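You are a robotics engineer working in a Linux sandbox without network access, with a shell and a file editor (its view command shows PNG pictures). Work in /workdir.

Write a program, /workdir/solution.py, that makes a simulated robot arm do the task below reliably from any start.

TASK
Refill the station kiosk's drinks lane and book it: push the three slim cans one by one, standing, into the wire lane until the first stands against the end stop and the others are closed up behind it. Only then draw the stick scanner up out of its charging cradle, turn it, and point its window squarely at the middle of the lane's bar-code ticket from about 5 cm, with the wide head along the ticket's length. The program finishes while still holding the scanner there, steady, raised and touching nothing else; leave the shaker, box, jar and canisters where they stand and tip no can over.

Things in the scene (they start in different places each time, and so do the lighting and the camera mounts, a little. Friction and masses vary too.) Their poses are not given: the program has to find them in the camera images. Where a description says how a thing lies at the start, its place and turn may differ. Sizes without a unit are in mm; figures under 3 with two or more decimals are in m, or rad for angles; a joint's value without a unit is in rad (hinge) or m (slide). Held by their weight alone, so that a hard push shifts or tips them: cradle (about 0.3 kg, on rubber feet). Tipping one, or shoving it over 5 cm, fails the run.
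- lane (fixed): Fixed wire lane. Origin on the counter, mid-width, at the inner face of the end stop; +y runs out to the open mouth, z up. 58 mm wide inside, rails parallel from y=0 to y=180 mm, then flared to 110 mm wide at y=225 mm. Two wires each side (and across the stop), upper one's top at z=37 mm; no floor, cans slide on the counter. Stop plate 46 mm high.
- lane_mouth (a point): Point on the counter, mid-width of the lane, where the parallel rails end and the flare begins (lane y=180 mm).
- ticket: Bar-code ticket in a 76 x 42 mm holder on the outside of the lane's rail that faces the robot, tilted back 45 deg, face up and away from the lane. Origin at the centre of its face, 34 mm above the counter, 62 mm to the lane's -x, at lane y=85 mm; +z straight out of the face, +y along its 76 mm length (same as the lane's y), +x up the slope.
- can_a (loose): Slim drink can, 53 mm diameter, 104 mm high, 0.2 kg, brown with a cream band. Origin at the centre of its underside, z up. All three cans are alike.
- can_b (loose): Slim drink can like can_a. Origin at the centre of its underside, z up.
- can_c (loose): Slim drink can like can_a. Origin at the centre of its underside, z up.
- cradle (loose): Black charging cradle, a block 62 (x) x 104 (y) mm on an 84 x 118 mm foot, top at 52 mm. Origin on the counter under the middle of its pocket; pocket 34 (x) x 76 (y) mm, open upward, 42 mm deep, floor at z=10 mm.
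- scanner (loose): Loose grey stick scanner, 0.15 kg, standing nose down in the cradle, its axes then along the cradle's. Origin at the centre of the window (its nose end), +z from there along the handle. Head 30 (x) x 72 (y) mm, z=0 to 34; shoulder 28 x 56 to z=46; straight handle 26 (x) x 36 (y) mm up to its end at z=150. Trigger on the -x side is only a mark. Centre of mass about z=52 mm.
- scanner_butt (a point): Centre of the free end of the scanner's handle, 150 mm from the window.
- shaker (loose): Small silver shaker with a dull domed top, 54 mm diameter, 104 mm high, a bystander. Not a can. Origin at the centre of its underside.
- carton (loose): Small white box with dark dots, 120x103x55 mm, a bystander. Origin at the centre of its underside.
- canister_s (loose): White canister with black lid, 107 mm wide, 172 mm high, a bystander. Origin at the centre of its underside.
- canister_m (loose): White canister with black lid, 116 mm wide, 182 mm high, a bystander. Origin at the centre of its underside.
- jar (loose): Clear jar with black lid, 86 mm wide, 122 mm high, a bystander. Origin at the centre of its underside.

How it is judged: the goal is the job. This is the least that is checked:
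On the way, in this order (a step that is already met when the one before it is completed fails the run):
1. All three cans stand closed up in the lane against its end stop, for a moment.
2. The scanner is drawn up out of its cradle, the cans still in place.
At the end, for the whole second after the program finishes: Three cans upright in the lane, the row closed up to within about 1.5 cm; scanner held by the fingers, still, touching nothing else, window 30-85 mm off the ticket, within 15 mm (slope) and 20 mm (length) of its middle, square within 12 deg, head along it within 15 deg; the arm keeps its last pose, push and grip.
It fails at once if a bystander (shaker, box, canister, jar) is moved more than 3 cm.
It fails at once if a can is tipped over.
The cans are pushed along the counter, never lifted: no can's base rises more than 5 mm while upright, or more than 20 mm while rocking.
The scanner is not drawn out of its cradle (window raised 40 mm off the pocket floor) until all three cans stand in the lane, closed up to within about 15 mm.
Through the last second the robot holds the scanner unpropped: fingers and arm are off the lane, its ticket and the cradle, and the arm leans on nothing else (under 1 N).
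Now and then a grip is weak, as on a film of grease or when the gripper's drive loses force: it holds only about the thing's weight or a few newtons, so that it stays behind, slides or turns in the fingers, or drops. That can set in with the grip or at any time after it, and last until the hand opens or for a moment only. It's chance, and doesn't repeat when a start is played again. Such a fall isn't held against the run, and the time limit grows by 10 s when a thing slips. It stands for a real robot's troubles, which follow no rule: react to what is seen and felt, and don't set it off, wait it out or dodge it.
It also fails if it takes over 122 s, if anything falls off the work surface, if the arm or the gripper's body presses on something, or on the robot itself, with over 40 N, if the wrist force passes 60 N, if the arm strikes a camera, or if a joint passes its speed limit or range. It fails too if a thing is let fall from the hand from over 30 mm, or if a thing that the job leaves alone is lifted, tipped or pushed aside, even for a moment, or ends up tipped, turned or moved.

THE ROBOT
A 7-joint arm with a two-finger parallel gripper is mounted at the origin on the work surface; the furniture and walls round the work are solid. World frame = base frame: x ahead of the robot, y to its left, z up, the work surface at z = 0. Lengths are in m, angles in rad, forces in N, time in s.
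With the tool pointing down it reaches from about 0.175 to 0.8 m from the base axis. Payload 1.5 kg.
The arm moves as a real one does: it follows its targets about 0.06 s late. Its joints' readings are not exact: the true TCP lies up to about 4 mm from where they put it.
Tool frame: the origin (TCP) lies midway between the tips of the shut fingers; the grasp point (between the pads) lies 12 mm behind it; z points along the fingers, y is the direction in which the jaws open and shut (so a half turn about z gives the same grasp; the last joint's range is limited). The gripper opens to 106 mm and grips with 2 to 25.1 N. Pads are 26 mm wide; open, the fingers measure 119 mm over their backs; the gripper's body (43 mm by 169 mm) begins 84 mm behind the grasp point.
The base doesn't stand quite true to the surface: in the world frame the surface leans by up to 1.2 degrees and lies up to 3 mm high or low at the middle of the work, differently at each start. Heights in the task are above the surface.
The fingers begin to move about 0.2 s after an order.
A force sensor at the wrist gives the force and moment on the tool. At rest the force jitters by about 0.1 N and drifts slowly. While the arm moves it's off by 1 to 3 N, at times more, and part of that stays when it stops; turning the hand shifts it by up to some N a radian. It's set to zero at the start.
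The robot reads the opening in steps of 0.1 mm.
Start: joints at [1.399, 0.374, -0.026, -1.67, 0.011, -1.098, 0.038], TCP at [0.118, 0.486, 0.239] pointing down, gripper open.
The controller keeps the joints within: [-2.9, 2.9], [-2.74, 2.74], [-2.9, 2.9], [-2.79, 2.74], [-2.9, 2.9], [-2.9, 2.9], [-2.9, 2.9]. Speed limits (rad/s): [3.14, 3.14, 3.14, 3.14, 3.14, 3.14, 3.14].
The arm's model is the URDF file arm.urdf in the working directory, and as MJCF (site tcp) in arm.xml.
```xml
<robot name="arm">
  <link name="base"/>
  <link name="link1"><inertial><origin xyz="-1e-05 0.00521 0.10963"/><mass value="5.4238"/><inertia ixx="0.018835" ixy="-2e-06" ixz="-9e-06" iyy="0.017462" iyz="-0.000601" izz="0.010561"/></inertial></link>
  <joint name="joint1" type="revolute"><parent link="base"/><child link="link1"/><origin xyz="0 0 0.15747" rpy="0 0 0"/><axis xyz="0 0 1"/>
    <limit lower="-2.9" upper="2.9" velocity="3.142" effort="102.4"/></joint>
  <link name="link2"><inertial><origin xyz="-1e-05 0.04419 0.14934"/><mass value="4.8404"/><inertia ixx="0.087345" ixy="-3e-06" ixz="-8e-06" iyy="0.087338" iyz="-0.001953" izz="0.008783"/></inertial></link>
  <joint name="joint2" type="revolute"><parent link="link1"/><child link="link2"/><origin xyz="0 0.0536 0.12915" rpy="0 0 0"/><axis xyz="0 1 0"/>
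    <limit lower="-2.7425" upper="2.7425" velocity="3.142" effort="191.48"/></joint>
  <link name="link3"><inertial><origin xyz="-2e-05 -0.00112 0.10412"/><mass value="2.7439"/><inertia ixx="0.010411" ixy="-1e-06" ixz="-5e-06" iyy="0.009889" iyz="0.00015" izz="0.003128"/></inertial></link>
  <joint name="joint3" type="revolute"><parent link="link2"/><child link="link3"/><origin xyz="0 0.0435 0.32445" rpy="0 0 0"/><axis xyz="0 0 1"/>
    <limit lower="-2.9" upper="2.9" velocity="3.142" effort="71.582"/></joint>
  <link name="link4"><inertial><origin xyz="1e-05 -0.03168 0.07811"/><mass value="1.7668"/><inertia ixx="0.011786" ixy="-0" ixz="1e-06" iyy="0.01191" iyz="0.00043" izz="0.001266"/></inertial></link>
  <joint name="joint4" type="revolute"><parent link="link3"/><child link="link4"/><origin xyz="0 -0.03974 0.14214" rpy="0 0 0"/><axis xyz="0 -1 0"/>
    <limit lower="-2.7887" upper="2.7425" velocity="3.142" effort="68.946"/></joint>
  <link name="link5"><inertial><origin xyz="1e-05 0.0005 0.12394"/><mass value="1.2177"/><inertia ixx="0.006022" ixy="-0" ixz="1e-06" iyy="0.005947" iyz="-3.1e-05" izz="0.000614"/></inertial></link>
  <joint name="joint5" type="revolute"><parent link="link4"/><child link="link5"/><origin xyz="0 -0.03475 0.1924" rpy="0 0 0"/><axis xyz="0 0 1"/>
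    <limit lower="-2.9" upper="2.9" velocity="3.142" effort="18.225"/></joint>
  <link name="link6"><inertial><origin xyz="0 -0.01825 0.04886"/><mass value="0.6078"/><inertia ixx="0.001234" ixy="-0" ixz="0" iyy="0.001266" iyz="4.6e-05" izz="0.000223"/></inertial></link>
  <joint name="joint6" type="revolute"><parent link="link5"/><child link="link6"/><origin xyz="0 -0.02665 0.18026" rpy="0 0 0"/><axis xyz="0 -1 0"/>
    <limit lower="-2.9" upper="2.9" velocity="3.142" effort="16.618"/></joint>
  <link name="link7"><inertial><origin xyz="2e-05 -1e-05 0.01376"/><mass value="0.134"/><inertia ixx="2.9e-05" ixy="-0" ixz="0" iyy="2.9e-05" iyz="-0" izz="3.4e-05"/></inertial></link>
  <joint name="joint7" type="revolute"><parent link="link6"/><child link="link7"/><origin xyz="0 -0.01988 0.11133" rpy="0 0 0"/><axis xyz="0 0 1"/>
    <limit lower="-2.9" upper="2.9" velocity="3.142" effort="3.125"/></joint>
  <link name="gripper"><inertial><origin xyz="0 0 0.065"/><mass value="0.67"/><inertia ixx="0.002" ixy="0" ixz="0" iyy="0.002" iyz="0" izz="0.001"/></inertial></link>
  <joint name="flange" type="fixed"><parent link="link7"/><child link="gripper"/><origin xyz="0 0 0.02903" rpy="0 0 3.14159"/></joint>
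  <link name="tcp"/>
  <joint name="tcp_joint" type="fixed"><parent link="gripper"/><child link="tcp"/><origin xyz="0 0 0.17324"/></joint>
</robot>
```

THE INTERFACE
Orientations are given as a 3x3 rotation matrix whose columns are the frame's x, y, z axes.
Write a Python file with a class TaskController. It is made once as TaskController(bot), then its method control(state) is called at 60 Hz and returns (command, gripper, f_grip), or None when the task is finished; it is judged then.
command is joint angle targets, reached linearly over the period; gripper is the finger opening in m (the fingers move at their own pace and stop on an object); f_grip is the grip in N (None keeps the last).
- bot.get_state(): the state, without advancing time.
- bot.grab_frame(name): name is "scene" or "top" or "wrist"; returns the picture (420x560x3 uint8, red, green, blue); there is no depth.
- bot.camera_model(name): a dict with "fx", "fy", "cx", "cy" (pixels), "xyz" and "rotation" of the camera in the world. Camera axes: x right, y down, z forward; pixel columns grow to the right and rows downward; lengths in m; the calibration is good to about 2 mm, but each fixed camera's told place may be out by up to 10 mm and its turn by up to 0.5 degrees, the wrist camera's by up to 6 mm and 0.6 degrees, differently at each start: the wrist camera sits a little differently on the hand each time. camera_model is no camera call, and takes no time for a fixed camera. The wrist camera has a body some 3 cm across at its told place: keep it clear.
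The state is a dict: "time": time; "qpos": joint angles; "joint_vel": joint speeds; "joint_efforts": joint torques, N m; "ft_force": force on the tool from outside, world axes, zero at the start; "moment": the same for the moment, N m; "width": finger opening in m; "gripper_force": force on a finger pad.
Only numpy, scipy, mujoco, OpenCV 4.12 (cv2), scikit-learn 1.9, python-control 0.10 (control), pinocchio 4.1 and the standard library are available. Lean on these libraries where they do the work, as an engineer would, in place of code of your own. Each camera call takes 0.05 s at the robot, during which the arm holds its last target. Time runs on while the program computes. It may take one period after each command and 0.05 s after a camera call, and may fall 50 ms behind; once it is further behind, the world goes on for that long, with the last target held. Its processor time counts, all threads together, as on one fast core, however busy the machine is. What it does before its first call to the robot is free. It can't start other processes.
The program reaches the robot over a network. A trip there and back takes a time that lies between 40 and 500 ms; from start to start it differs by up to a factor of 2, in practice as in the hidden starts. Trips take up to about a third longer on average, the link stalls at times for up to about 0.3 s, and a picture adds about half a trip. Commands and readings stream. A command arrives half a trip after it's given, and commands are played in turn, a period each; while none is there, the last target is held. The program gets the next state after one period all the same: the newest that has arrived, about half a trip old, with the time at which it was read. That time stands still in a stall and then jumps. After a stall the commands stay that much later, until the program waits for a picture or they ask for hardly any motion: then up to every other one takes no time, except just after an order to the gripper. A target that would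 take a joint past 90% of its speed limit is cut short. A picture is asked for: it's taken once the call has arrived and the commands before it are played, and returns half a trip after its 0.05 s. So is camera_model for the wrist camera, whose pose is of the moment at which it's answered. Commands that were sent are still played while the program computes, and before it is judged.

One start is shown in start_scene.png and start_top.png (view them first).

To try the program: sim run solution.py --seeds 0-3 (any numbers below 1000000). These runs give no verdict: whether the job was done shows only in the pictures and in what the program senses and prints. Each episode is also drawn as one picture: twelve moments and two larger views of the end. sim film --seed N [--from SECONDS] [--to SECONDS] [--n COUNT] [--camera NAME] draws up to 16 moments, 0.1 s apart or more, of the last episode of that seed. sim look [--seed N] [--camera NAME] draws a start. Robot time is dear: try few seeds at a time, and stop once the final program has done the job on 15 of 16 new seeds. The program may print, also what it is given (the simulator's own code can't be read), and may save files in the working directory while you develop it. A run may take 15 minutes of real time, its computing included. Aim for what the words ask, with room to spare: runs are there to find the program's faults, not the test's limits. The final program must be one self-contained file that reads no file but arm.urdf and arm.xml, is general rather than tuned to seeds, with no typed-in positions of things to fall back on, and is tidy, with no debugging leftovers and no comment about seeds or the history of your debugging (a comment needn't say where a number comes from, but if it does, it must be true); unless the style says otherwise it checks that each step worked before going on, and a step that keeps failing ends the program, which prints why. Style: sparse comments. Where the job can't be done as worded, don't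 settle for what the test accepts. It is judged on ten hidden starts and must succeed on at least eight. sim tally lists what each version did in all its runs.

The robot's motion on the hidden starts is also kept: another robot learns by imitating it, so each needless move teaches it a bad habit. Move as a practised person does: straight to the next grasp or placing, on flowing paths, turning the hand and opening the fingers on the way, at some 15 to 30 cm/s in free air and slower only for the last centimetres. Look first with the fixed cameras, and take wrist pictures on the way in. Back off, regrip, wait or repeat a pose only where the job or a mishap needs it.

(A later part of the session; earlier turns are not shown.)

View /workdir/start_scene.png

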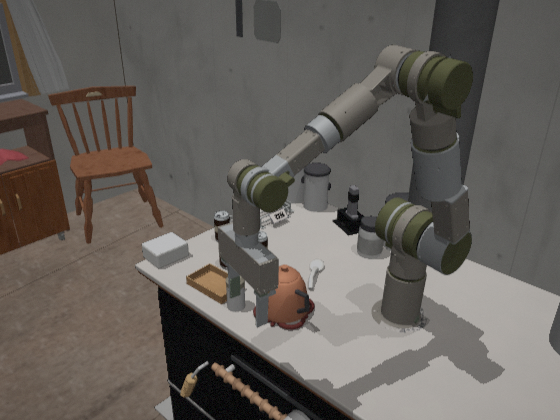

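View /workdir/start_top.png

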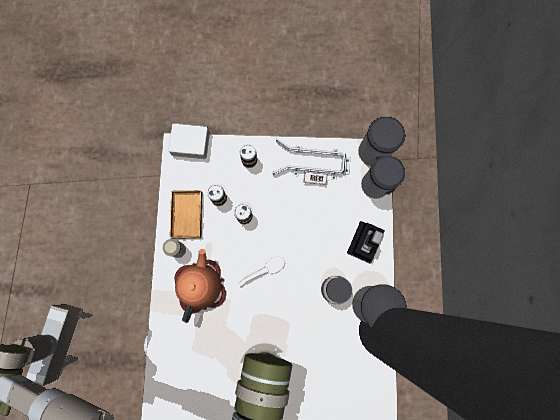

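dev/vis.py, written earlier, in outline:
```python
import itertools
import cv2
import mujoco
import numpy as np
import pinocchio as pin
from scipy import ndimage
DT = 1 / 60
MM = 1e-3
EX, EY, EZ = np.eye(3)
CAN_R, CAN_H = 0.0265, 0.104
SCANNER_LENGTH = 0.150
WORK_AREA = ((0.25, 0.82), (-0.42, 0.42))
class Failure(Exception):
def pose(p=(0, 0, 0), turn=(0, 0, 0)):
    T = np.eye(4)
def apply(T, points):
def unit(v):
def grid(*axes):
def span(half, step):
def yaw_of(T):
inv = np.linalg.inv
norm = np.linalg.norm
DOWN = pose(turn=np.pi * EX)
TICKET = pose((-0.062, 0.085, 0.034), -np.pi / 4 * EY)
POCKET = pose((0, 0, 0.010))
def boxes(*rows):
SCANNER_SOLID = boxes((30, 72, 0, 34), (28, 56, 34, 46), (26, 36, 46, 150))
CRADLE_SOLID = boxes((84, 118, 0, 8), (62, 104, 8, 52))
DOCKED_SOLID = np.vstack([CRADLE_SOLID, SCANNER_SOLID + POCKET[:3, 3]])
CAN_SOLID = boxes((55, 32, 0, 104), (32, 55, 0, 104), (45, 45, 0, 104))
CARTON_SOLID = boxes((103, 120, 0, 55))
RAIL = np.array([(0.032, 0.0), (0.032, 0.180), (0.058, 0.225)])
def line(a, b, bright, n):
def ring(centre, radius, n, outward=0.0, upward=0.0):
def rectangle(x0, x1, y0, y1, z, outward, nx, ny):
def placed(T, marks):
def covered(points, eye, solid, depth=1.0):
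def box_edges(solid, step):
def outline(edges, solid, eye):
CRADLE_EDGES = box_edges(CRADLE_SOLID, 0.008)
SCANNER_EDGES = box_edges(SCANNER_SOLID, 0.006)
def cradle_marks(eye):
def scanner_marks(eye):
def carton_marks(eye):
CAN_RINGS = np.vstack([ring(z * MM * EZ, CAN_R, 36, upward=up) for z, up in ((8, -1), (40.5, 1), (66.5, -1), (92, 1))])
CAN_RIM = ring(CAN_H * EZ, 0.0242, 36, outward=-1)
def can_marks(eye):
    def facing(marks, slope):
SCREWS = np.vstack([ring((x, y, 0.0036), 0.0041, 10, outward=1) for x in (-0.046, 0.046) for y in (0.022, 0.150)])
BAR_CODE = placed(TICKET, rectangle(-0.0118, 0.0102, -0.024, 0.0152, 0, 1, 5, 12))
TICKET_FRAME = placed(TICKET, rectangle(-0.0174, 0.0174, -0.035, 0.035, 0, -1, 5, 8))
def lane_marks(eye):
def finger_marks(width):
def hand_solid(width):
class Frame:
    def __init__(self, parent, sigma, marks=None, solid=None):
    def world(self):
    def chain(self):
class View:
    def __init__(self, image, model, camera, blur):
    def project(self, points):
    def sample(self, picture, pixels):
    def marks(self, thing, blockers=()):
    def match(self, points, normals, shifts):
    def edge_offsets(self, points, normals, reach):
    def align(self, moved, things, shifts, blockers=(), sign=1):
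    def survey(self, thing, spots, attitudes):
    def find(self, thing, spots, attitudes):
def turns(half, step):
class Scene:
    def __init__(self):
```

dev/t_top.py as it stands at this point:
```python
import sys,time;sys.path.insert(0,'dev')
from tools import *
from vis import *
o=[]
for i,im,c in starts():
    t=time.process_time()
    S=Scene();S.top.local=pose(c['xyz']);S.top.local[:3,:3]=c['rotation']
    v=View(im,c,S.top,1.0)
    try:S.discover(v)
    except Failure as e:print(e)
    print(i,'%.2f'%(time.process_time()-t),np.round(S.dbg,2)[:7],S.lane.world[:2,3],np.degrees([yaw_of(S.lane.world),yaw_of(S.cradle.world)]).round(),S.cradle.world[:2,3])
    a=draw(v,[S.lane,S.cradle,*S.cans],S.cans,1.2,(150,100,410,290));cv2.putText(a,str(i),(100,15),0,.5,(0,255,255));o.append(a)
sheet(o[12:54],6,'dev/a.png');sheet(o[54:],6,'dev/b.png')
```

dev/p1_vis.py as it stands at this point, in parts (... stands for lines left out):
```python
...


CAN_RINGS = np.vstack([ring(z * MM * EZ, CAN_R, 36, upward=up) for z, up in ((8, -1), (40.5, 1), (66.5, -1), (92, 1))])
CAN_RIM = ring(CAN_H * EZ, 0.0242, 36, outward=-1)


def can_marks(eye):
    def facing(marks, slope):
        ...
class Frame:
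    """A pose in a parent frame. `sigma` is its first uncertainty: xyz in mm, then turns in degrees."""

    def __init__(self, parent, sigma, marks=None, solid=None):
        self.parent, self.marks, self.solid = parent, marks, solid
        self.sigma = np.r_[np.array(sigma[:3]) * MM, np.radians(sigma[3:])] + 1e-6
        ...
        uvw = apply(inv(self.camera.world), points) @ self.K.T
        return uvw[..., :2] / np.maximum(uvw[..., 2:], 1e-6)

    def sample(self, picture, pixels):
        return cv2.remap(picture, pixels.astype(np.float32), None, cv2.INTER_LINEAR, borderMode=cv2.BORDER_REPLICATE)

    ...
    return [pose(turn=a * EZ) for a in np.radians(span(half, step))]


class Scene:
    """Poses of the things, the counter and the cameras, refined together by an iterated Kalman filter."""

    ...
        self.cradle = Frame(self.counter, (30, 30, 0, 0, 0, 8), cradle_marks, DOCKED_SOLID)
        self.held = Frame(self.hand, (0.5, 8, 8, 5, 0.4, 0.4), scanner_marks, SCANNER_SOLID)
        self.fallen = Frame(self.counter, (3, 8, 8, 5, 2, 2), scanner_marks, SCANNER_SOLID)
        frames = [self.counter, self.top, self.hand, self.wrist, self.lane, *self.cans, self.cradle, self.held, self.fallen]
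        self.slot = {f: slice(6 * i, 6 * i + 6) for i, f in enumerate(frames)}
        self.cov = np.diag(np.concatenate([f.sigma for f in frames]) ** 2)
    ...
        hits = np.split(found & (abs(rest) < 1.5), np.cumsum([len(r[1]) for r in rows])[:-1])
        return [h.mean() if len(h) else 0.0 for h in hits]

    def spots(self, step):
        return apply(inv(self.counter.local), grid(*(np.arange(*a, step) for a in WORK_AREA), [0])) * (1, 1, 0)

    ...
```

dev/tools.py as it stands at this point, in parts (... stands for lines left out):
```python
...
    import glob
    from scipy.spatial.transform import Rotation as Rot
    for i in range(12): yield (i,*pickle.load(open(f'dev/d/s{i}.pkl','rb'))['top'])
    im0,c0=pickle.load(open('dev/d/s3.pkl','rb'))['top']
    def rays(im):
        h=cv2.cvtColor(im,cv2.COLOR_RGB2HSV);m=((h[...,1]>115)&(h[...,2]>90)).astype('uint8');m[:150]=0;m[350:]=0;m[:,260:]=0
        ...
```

```bash
cd /workdir; python - <<'E'
s=open('dev/p1_vis.py').read()
a=s.index("    def spots(self, step):")
s=s[:a]+'''    def spots(self, view, step, height, mask):
        """Grid points of the counter above which, at that height, the picture's mask is set."""
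        spots = grid(*(np.arange(*a, step) for a in WORK_AREA), [0]) - np.mean(WORK_AREA[0]) * EX
        uv = np.rint(view.project(apply(self.counter.world, spots + height * EZ))).astype(int)
        inside = ((uv >= 0) & (uv < mask.shape[::-1])).all(1)
        return spots[inside][mask[uv[inside, 1], uv[inside, 0]] > 0]

    def discover(self, view):
        """Find everything in the top picture."""
        log = np.log(cv2.GaussianBlur(view.image.astype(np.float32), (0, 0), 0.8) + 10)
        white = np.percentile(view.grey, 88)
        log -= np.median(log[view.grey > 0.9 * white], axis=0)
        red, yellow = log[..., 0] - log[..., 1], log[..., 1] - log[..., 2]
        coloured = opened(red + yellow > 0.16) & opened(red > 0.05)
        plain = share(coloured, 9) < 0.2
        specks = view.grey < 0.85 * cv2.morphologyEx(view.grey, cv2.MORPH_CLOSE, np.ones((9, 9)))

        at_ticket = [T @ pose(-TICKET[:3, 3] * (1, 1, 0)) for T in turns(20, 4)]
        spots = self.spots(view, 0.003, TICKET[2, 3], plain & (share(specks, 7) > 0.5))
        if view.find(self.lane, spots, at_ticket) < 0.2:
            raise Failure("cannot find the lane")
        spots = self.spots(view, 0.005, 0.03, plain & (share(view.grey < 0.65 * white, 25) > 0.75))
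        view.find(self.cradle, spots, turns(84, 12))
        spots = self.cradle.local[:3, 3] + grid(span(0.004, 0.002), span(0.004, 0.002), [0])
        if view.find(self.cradle, spots, [pose(turn=yaw_of(self.cradle.local) * EZ) @ T for T in turns(6, 3)]) < 0.5:
            raise Failure("cannot find the cradle")

        self.bystanders = [self.cradle]
        shaker = Frame(self.counter, marks=lambda eye: SHAKER_TOP, solid=CAN_SOLID)
        carton = Frame(self.counter, marks=carton_marks, solid=CARTON_SOLID)
        beige = plain & (share(yellow - red > 0.03, 9) > 0.8) & (share(specks, 7) < 0.1)
        if view.find(shaker, self.spots(view, 0.003, 0.09, beige), turns(0, 1)) > 0.25:
            self.bystanders.append(shaker)
        if view.find(carton, self.spots(view, 0.004, 0.055, share(coloured | specks, 23) < 0.05), turns(8, 8)) > 0.3:
            self.bystanders.append(carton)
        self.find_cans(view, self.cans, self.spots(view, 0.002, CAN_H, plain & (share(specks, 11) > 0.04)))
        self.update(view, self.things, self.things, 1.2, (2, 1.5, 1.5))

        # Clutter is known by colour: the wooden tray is low, the red teapot higher than the cans.
        labels, n = ndimage.label(opened(red > 0.12))
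        redder = np.flatnonzero(ndimage.mean(red - 0.9 * yellow, labels, np.arange(n + 1)) > 0)
        tall = np.isin(labels, np.setdiff1d(redder, np.r_[0, labels[0], labels[:, 0]])) & (red > 0.18)
        self.clutter = view, coloured & ~tall, opened(tall)

    def find_cans(self, view, cans, spots):
        spots = spots[apply(inv(self.lane.local), spots)[:, 1] > 0.12]
        for other in self.bystanders + [c for c in self.cans if c not in cans]:
            spots = spots[norm(spots - other.local[:3, 3], axis=1) > other.solid[0, 1, 0] + 0.7 * CAN_R]
        scores, _ = view.survey(cans[0], spots, turns(0, 1))
        for can in cans:
            if scores.max(initial=0) < 0.3:
                raise Failure("cannot find all the cans")
            best = spots[scores.argmax()]
            self.reset(can, pose(best))
            scores[norm(spots - best, axis=1) < 1.8 * CAN_R] = 0


'''
s=s.replace("def __init__(self, parent, sigma, marks","def __init__(self, parent, sigma=(0,) * 6, marks")
s=s.replace('''class Scene:''','''def opened(mask):
    return cv2.morphologyEx(mask.astype(np.uint8), cv2.MORPH_OPEN, np.ones((5, 5))) > 0


def share(mask, window):
    return cv2.blur(mask.astype(np.float32), (window, window))


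class Scene:''')
s=s.replace("        frames = [self.counter, self.top, self.hand, self.wrist, self.lane, *self.cans, self.cradle, self.held, self.fallen]",
"        self.things = [self.lane, self.cradle, *self.cans]\n        frames = [self.counter, self.top, self.hand, self.wrist, *self.things, self.held, self.fallen]")
s=s.replace("CAN_RIM = ring(CAN_H * EZ, 0.0242, 36, outward=-1)\n","CAN_RIM = ring(CAN_H * EZ, 0.0242, 36, outward=-1)\nSHAKER_TOP = ring(0.09 * EZ, 0.027, 36, outward=1)\n")
s=s.replace('''    def sample(self''','''    def ground(self, mask, frame, height):
        """Where the mask's pixels lie in the frame's xy, if they are at that height."""
        v, u = np.nonzero(mask)
        T = inv(frame.world) @ self.camera.world
        rays = np.c_[u, v, np.ones(len(u))] @ (T[:3, :3] @ inv(self.K)).T
        return T[:2, 3] + rays[:, :2] * (height - T[2, 3]) / rays[:, 2:]

    def sample(self''')
open('dev/p1_vis.py','w').write(s)
E
cat > dev/p2_plan.py <<'E'
# ---- Push planning, in the lane's frame. A can rides in the notch between the two part-open fingers.

PUSH_WIDTH = 0.033
PUSH_HEIGHT = 0.028
PUSH_LEAN = np.radians(4)
NOTCH = 0.013 + np.sqrt(CAN_R ** 2 - PUSH_WIDTH ** 2 / 4)
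RUN_UP = 0.009
LEAD = 0.006
ENTRY = 0.195
PARKED = 0.142
SEATED = 5 * CAN_R


class Clearance:
    """Distance from anywhere near the lane to the nearest of some points."""
    CORNER, CELL, SIZE = np.array([-0.42, -0.05]), 0.002, 360

    def __init__(self, points):
        free = np.ones((self.SIZE, self.SIZE), np.uint8)
        free[self.cells(points)] = 0
        self.distance = cv2.distanceTransform(free, cv2.DIST_L2, cv2.DIST_MASK_PRECISE) * self.CELL

    def cells(self, points):
        ij = np.clip((points - self.CORNER) / self.CELL + 0.5, 0, self.SIZE - 1).astype(int)
        return ij[..., 0], ij[..., 1]

    def __call__(self, points):
        return self.distance[self.cells(points)]


def push_curves(start, shapes, n):
    """Bezier tracks from a can to the lane, with headings. A shape is first heading and two handle lengths."""
    heading, a, b = shapes.T[:, :, None, None]
    end = np.array([0, min(ENTRY, max(start[1] - 0.02, 0.165))])
    p1 = start + a * np.concatenate([np.cos(heading), np.sin(heading)], -1)
    p2 = end + b * EY[:2]
    t = np.linspace(0, 1, n)[:, None]
    track = (1 - t) ** 3 * start + 3 * t * (1 - t) * ((1 - t) * p1 + t * p2) + t ** 3 * end
    along = (1 - t) ** 2 * (p1 - start) + 2 * t * (1 - t) * (p2 - p1) + t ** 2 * (end - p2)
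    return track, np.unwrap(np.arctan2(along[:, ::-1, 1], along[:, ::-1, 0]))[:, ::-1]


def backhand(headings, lane):
    """Pushes towards the robot lie beyond the last joint's range unless the hand is turned round."""
    return headings.min(-1) + yaw_of(lane.world) < np.radians(-140)


def plan_pushes(scene, cans):
    """The order of the cans and a track shape for each: short, gently curved and clear of everything."""
    view, low, tall = scene.clutter
    lane = scene.lane
    rails = np.vstack([np.linspace(*RAIL[k:k + 2] * (side, 1), 100) for k in (0, 1) for side in (-1, 1)])
    tall = view.ground(tall, lane, 0.12)
    points = [view.ground(low, lane, 0.01), view.ground(low, lane, 0.033), tall,
              TICKET[:2, 3] + grid(span(0.016, 0.004), span(0.04, 0.004))]
    for thing in scene.bystanders:
        for x, y, _ in thing.solid[:, 1]:
            points.append(apply(inv(lane.local) @ thing.local, grid(span(x, x / 20), span(y, y / 20), [0]))[:, :2])
    to_rails, to_clutter, to_tall = Clearance(rails), Clearance(np.vstack(points)), Clearance(tall)
    starts = {can: (inv(lane.local) @ can.local)[:2, 3] for can in cans}
    shapes = grid(np.radians(np.arange(-180, 180, 10)), (0.015, 0.035, 0.06, 0.1, 0.15), (0.02, 0.04, 0.07, 0.1, 0.14))
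    fingers = grid((-0.015, -0.003, 0.009), (-PUSH_WIDTH / 2 - 0.004, PUSH_WIDTH / 2 + 0.004)) @ (1, 1j) - NOTCH
    body = -0.008 + 1j * span(0.068, 0.034) - NOTCH

    def risk(gap):
        return 0.6 * (np.maximum(0.018 - gap, 0) / 0.018) ** 3

    def xy(z):
        return np.stack([z.real, z.imag], -1)

    costs, gaps = {}, {}
    for can in cans:
        track, heading = push_curves(starts[can], shapes, 24)
        step, turn = norm(np.diff(track, axis=1), axis=2), abs(np.diff(heading))
        costs[can] = (step + 0.015 * turn + 2 * np.maximum(0.04 * turn - step, 0)).sum(1) + 0.08 * backhand(heading, lane)
        costs[can] += 10 * ((turn.max(1) > 0.6) | (heading.max(1) > 2.5) | (np.ptp(heading, axis=1) > 4.2))
        centre, facing = track @ (1, 1j), np.exp(1j * heading)
        centre, facing = np.c_[centre[:, 0] - RUN_UP * facing[:, 0], centre][..., None], np.c_[facing[:, 0], facing][..., None]
        tips = centre + facing * fingers
        guided = (abs(track[..., 0]) < 0.01) | (norm(track - starts[can], axis=2) < 0.005)
        gaps[can, can] = np.min([
            to_clutter(track).min(1) - CAN_R,
            np.where(guided, 1, to_rails(track)).min(1) - CAN_R - 0.003,
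            to_clutter(xy(tips)).min((1, 2)) - 0.005,
            np.where(abs(tips.real) < 0.026, 1, to_rails(xy(tips))).min((1, 2)) - 0.006,
            to_tall(xy(centre + facing * body)).min((1, 2)) - 0.028], axis=0)
        for other in set(cans) - {can}:
            spot = starts[other] @ (1, 1j)
            gaps[can, other] = np.minimum(abs(centre[:, 1:] - spot).min((1, 2)) - CAN_R, abs(tips - spot).min((1, 2)) - 0.005) - CAN_R

    def best_push(can, standing):
        cost = costs[can] + sum(risk(gaps[can, other]) for other in standing)
        k = cost.argmin()
        return cost[k], min(gaps[can, other][k] for other in standing), can, shapes[k]

    plan = min(([best_push(can, order[i:]) for i, can in enumerate(order)] for order in itertools.permutations(cans)),
               key=lambda pushes: sum(p[0] for p in pushes))
    scene.dbg = [p[:2] for p in plan]
    if plan[0][1] < 0:
        raise Failure("no clear way to push a can to the lane")
    return [p[2:] for p in plan]


E
cat > dev/t_top.py <<'E'
import sys,time;sys.path.insert(0,'dev')
from tools import *
from vis import *
o=[];sc=[]
f0=View.find
def f(*a):
    r=f0(*a);sc.append(r);return r
View.find=f
s0=View.survey
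def sv(self,t,sp,at):
    r=s0(self,t,sp,at)
    if t.marks is can_marks:
        s=r[0].copy()
        for k in range(4): sc.append(s.max());s[norm(sp-sp[s.argmax()],axis=1)<.048]=0
    return r
View.survey=sv
for i,im,c in starts():
    if i in(151,158,172):c=dict(c,rotation=pickle.load(open('dev/d/s3.pkl','rb'))['top'][1]['rotation'])
    t=time.process_time();sc.clear()
    S=Scene();S.top.local=pose(c['xyz']);S.top.local[:3,:3]=c['rotation']
    v=View(im,c,S.top,1.0);pl=[];S.dbg=[]
    try:S.discover(v);t1=time.process_time();pl=plan_pushes(S,S.cans)
    except Failure as e:print(e)
    print(i,'%.2f %.2f'%(t1-t,time.process_time()-t1),np.round(sc,2),np.round(np.array(S.dbg).T.ravel()*1e3))
    k=1.6
    v.image=v.image.copy();v.image[S.clutter[1]]//=2;v.image[S.clutter[2]]=(200,0,200)
    a=draw(v,[S.lane,*S.cans,*S.bystanders],S.cans,k)
    for n,(can,sh) in enumerate(pl):
        tr,h=push_curves((inv(S.lane.local)@can.local)[:2,3],sh[None],30)
        cv2.polylines(a,[(v.project(apply(S.lane.world,np.c_[tr[0],np.zeros(30)]))*k).astype('i')],False,[(0,0,255),(0,160,255),(255,0,0)][n],3 if backhand(h,S.lane)[0] else 1)
    a=a[int(100*k):int(290*k),int(150*k):int(380*k)].copy()
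    cv2.putText(a,str(i),(100,15),0,.5,(0,255,255));o.append(a)
sheet(o[:30],5,'dev/a.png');sheet(o[30:60],5,'dev/c.png');sheet(o[62:],5,'dev/b.png')
E
cat dev/p0_head.py dev/p1_vis.py dev/p2_plan.py > dev/vis.py; OPENBLAS_NUM_THREADS=1 python dev/t_top.py
```

View /workdir/dev/a.png

View /workdir/dev/b.png

```text
0 0.41 0.13 [0.54 0.9  0.91 0.28 0.59 0.76 0.71 0.65 0.32] [158. 235. 199.  22.  15.  17.]
1 0.46 0.09 [0.5  0.88 0.93 0.16 0.63 0.74 0.66 0.62 0.55] [164. 200. 271.  16.  15.  17.]
2 0.48 0.11 [0.44 0.84 0.92 0.33 0.7  0.72 0.69 0.66 0.32] [142. 271. 579.  18.  16.   5.]
3 0.45 0.10 [0.48 0.86 0.89 0.22 0.69 0.72 0.71 0.7  0.55] [193. 183. 191.  15.  15.  17.]
4 0.44 0.11 [0.45 0.87 0.94 0.35 0.7  0.67 0.67 0.62 0.36] [135. 336. 262.  48.  17.  19.]
5 0.50 0.12 [0.5  0.88 0.92 0.   0.72 0.76 0.7  0.7  0.39] [ 71. 266. 227.  51.  16.  21.]
6 0.40 0.10 [0.36 0.88 0.89 0.15 0.67 0.64 0.62 0.61 0.51] [169. 210. 307.  11.  19.  14.]
7 0.64 0.11 [0.62 0.94 0.94 0.37 0.71 0.73 0.7  0.68 0.38] [226. 333. 310.  16.  11.  16.]
8 0.43 0.11 [0.48 0.92 0.94 0.   0.7  0.73 0.69 0.68 0.39] [298. 157. 561.   8.  15.   5.]
no clear way to push a can to the lane
9 0.52 0.10 [0.36 0.85 0.94 0.2  0.67 0.69 0.68 0.66 0.53] [6795.  263.  252.  -22.   17.   18.]
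10 0.50 0.10 [0.47 0.79 0.87 0.4  0.59 0.7  0.69 0.66 0.39] [286. 265. 298.  18.  17.  17.]
11 0.51 0.10 [0.36 0.93 0.94 0.41 0.59 0.73 0.66 0.62 0.31] [177. 218. 279.  16.  18.  17.]
100 0.47 0.07 [0.36 0.87 0.9  0.21 0.62 0.66 0.64 0.62 0.5 ] [170. 328. 329.  17.  12.  16.]
101 0.44 0.12 [0.54 0.81 0.91 0.27 0.68 0.8  0.74 0.7  0.5 ] [111. 263. 179.  16.  20.  23.]
102 0.61 0.12 [0.38 0.88 0.89 0.32 0.53 0.68 0.65 0.61 0.36] [119. 195. 233.  18.  15.  16.]
103 0.36 0.08 [0.49 0.89 0.94 0.28 0.69 0.71 0.66 0.66 0.37] [ 65. 184. 252.  28.  41.  17.]
104 0.47 0.11 [0.52 0.91 0.92 0.19 0.68 0.74 0.73 0.68 0.45] [167. 433. 267.  15.   7.  15.]
105 0.40 0.10 [0.51 0.91 0.93 0.38 0.73 0.7  0.67 0.62 0.31] [ 87. 228. 447.  18.  15.   6.]
106 0.47 0.10 [0.4  0.87 0.89 0.4  0.54 0.65 0.64 0.45 0.28] [ 59. 248. 241.  35.  15.  16.]
107 0.51 0.10 [0.3  0.88 0.94 0.23 0.67 0.71 0.69 0.66 0.5 ] [ 57. 247. 612.  24.  16.   3.]
108 0.46 0.11 [0.58 0.93 0.95 0.31 0.69 0.77 0.76 0.75 0.33] [137. 238. 314.  16.  18.  19.]
109 0.45 0.11 [0.55 0.82 0.9  0.23 0.74 0.77 0.76 0.72 0.45] [175. 321. 241.  15.  18.  20.]
110 0.51 0.10 [0.36 0.88 0.92 0.49 0.67 0.71 0.69 0.62 0.33] [184. 268. 319.  15.  16.  14.]
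111 0.44 0.11 [0.36 0.91 0.93 0.33 0.35 0.67 0.58 0.53 0.26] [153. 286. 227.  27.  13.  16.]
112 0.52 0.10 [0.52 0.88 0.9  0.4  0.62 0.7  0.66 0.66 0.35] [349. 266. 250.   9.  16.  17.]
113 0.44 0.11 [0.49 0.8  0.91 0.35 0.7  0.68 0.65 0.62 0.36] [194. 248. 296.  21.  15.  16.]
114 0.39 0.11 [0.44 0.9  0.91 0.4  0.73 0.68 0.68 0.65 0.27] [  69.  193. 1409.   33.   31.   -4.]
115 0.45 0.13 [0.48 0.84 0.93 0.22 0.72 0.67 0.65 0.55 0.39] [154. 260. 254.  16.  13.  19.]
116 0.44 0.11 [0.42 0.87 0.88 0.32 0.73 0.73 0.71 0.65 0.35] [101. 203. 309.  20.  15.  14.]
117 0.53 0.11 [0.3  0.87 0.91 0.2  0.61 0.65 0.55 0.54 0.39] [ 112. 1205.  300.   17.   -3.   15.]
118 0.55 0.11 [0.51 0.86 0.93 0.26 0.69 0.74 0.73 0.72 0.39] [379. 366. 235.   5.   7.  17.]
119 0.43 0.10 [0.51 0.91 0.93 0.25 0.69 0.7  0.67 0.67 0.47] [  83. 3897.  213.   20.  -15.   13.]
120 0.47 0.12 [0.54 0.9  0.91 0.2  0.73 0.69 0.67 0.65 0.55] [ 99. 253. 310.  44.  16.  18.]
121 0.46 0.10 [0.47 0.78 0.88 0.31 0.53 0.69 0.66 0.63 0.35] [110. 224. 294.  17.  21.  17.]
122 0.42 0.10 [0.5  0.86 0.88 0.33 0.64 0.67 0.67 0.64 0.35] [ 84. 197. 266.  27.  37.  17.]
123 0.47 0.11 [0.37 0.87 0.93 0.51 0.6  0.75 0.72 0.61 0.37] [141. 213. 227.  16.  27.  16.]
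124 0.44 0.10 [0.53 0.9  0.92 0.36 0.72 0.72 0.72 0.69 0.36] [116. 196. 218.  17.  24.  17.]
125 0.50 0.10 [0.44 0.76 0.91 0.35 0.72 0.66 0.64 0.63 0.36] [ 181.  227. 3749.   15.   18.  -14.]
126 0.43 0.11 [0.53 0.93 0.95 0.34 0.7  0.71 0.71 0.67 0.38] [195. 122. 165.  16.  16.  28.]
127 0.41 0.14 [0.4  0.88 0.92 0.42 0.68 0.69 0.69 0.65 0.29] [111. 189. 240.  21.  17.  15.]
128 0.49 0.10 [0.48 0.87 0.91 0.29 0.63 0.73 0.71 0.68 0.31] [127. 322. 244.  19.  14.  17.]
129 0.50 0.11 [0.38 0.94 0.94 0.23 0.69 0.74 0.71 0.69 0.46] [ 95. 230. 224.  17.  17.  15.]
130 0.46 0.10 [0.54 0.91 0.94 0.35 0.69 0.75 0.74 0.7  0.44] [116. 204. 212.  17.  15.  20.]
131 0.44 0.11 [0.33 0.88 0.91 0.36 0.69 0.7  0.69 0.62 0.33] [230. 265. 298.  16.  13.  18.]
132 0.45 0.10 [0.38 0.87 0.9  0.54 0.59 0.74 0.69 0.65 0.31] [124. 156. 283.  11.  29.  13.]
133 0.43 0.09 [0.39 0.88 0.93 0.37 0.63 0.67 0.67 0.63 0.52] [ 86. 205. 247.  29.  19.  17.]
134 0.47 0.11 [0.45 0.78 0.86 0.38 0.64 0.75 0.75 0.71 0.24] [ 148.  285. 2585.   21.   21.  -10.]
135 0.46 0.10 [0.42 0.9  0.91 0.44 0.59 0.75 0.65 0.62 0.39] [128. 287. 183.  21.  15.  16.]
136 0.42 0.11 [0.49 0.88 0.9  0.24 0.72 0.66 0.62 0.61 0.52] [123. 190. 280.  16.  18.  22.]
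137 0.47 0.11 [0.53 0.94 0.94 0.31 0.7  0.76 0.72 0.71 0.34] [124. 285. 221.  15.  15.  18.]
138 0.44 0.12 [0.48 0.82 0.87 0.25 0.66 0.61 0.6  0.59 0.39] [ 51. 229. 304.  24.  17.  19.]
139 0.42 0.10 [0.43 0.85 0.91 0.34 0.62 0.78 0.67 0.64 0.37] [ 77. 206. 317.  40.  18.  15.]
140 0.50 0.10 [0.38 0.84 0.91 0.44 0.67 0.75 0.71 0.71 0.29] [ 151.  279. 1276.   28.   16.   -3.]
141 0.50 0.11 [0.31 0.81 0.85 0.24 0.6  0.76 0.71 0.69 0.37] [ 115.  232. 1799.   14.   15.   -6.]
142 0.42 0.11 [0.38 0.82 0.9  0.25 0.71 0.72 0.7  0.68 0.5 ] [164. 230. 851.  24.  11.   0.]
143 0.38 0.10 [0.35 0.89 0.89 0.36 0.6  0.71 0.71 0.71 0.35] [112. 254. 275.  20.  15.  17.]
144 0.45 0.11 [0.45 0.84 0.9  0.25 0.66 0.62 0.62 0.59 0.49] [213. 259. 365.  14.  15.  17.]
145 0.49 0.10 [0.46 0.9  0.92 0.24 0.72 0.71 0.69 0.67 0.48] [  54.  336. 1004.   49.   16.   -1.]
146 0.50 0.12 [0.28 0.8  0.85 0.12 0.54 0.67 0.66 0.65 0.57] [ 59. 188. 186.  34.  15.  16.]
147 0.49 0.10 [0.51 0.87 0.94 0.42 0.72 0.78 0.76 0.73 0.45] [132. 221. 294.  14.  17.  13.]
148 0.49 0.11 [0.34 0.84 0.92 0.27 0.65 0.73 0.71 0.68 0.43] [219. 255. 257.  17.  16.  19.]
149 0.44 0.11 [0.49 0.9  0.92 0.36 0.75 0.74 0.72 0.69 0.35] [128. 240. 197.  17.  19.  15.]
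150 0.50 0.11 [0.49 0.84 0.93 0.42 0.7  0.72 0.71 0.7  0.33] [117. 245. 227.  18.  17.  15.]
151 0.42 0.11 [0.32 0.89 0.9  0.37 0.36 0.58 0.57 0.56 0.3 ] [ 87. 288. 246.  59.  19.  17.]
152 0.47 0.12 [0.41 0.86 0.91 0.3  0.74 0.73 0.69 0.67 0.32] [172. 285. 253.  15.  11.  19.]
153 0.45 0.09 [0.42 0.88 0.9  0.32 0.62 0.71 0.7  0.66 0.53] [169. 277. 204.  15.  17.  25.]
no clear way to push a can to the lane
154 0.39 0.10 [0.32 0.87 0.88 0.25 0.38 0.72 0.67 0.61 0.31] [5041. 1591.  547.  -18.   -5.    4.]
155 0.41 0.10 [0.45 0.91 0.94 0.27 0.75 0.74 0.72 0.69 0.39] [159. 253. 459.  17.  16.   7.]
156 0.46 0.10 [0.38 0.93 0.94 0.46 0.59 0.66 0.63 0.57 0.32] [ 57. 645. 248.  45.   4.  15.]
157 0.44 0.09 [0.47 0.93 0.94 0.44 0.68 0.7  0.69 0.68 0.29] [ 67. 242. 184.  26.  16.  27.]
158 0.44 0.11 [0.5  0.87 0.88 0.28 0.65 0.69 0.63 0.59 0.38] [111. 229. 239.  17.  17.  17.]
159 0.52 0.14 [0.51 0.89 0.91 0.25 0.69 0.75 0.74 0.72 0.27] [ 76. 237. 274.  31.  15.  15.]
160 0.42 0.14 [0.39 0.87 0.88 0.19 0.67 0.68 0.66 0.65 0.49] [181. 225. 304.  10.  17.  15.]
161 0.45 0.11 [0.39 0.84 0.91 0.15 0.69 0.71 0.71 0.69 0.53] [ 88. 170. 315.  31.  16.  17.]
162 0.53 0.12 [0.42 0.82 0.91 0.35 0.52 0.72 0.63 0.62 0.43] [238. 221. 437.  14.  17.   7.]
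163 0.49 0.10 [0.29 0.92 0.94 0.27 0.66 0.76 0.76 0.74 0.29] [124. 282. 288.  17.  26.  18.]
164 0.49 0.11 [0.31 0.85 0.88 0.37 0.61 0.77 0.74 0.71 0.36] [133. 287. 283.  17.  14.  15.]
165 0.50 0.14 [0.46 0.87 0.9  0.25 0.57 0.71 0.64 0.61 0.38] [115. 211. 462.  18.  20.   7.]
166 0.51 0.11 [0.42 0.89 0.94 0.22 0.67 0.74 0.69 0.69 0.53] [  91.  183. 1118.   23.   15.   -1.]
167 0.47 0.12 [0.39 0.84 0.94 0.28 0.68 0.72 0.67 0.67 0.35] [ 81. 180. 376.  19.  27.   7.]
168 0.41 0.10 [0.33 0.87 0.95 0.35 0.64 0.73 0.72 0.7  0.45] [133. 196. 191.  18.  15.  17.]
169 0.51 0.11 [0.45 0.86 0.91 0.   0.68 0.64 0.63 0.6  0.31] [121. 767. 207.  18.   1.  27.]
170 0.50 0.11 [0.41 0.88 0.94 0.23 0.72 0.77 0.73 0.71 0.51] [130. 252. 324.  31.  17.  15.]
171 0.48 0.12 [0.28 0.88 0.9  0.15 0.62 0.66 0.63 0.62 0.47] [ 97. 210. 236.  31.  18.  17.]
172 0.55 0.13 [0.57 0.87 0.93 0.37 0.71 0.72 0.71 0.7  0.36] [102. 231. 309.  17.  15.  21.]
173 0.44 0.10 [0.44 0.8  0.86 0.38 0.63 0.68 0.61 0.6  0.29] [142. 160. 235.  17.  15.  16.]
174 0.47 0.09 [0.49 0.75 0.77 0.35 0.65 0.69 0.67 0.63 0.37] [155. 238. 217.  17.  17.  13.]
175 0.55 0.12 [0.46 0.9  0.93 0.36 0.69 0.72 0.7  0.63 0.33] [233. 250. 318.  15.  15.  18.]
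176 0.50 0.11 [0.42 0.87 0.9  0.21 0.68 0.72 0.7  0.69 0.53] [ 95. 194. 223.  16.  17.  16.]
177 0.51 0.11 [0.41 0.84 0.91 0.25 0.56 0.65 0.65 0.54 0.29] [270. 173. 221.  17.  18.  17.]
178 0.54 0.11 [0.59 0.88 0.93 0.35 0.74 0.72 0.68 0.68 0.34] [103. 234. 231.  17.  17.  17.]
179 0.53 0.12 [0.5  0.86 0.92 0.37 0.53 0.76 0.74 0.73 0.24] [ 150.  236. 1216.   10.   15.   -3.]
```

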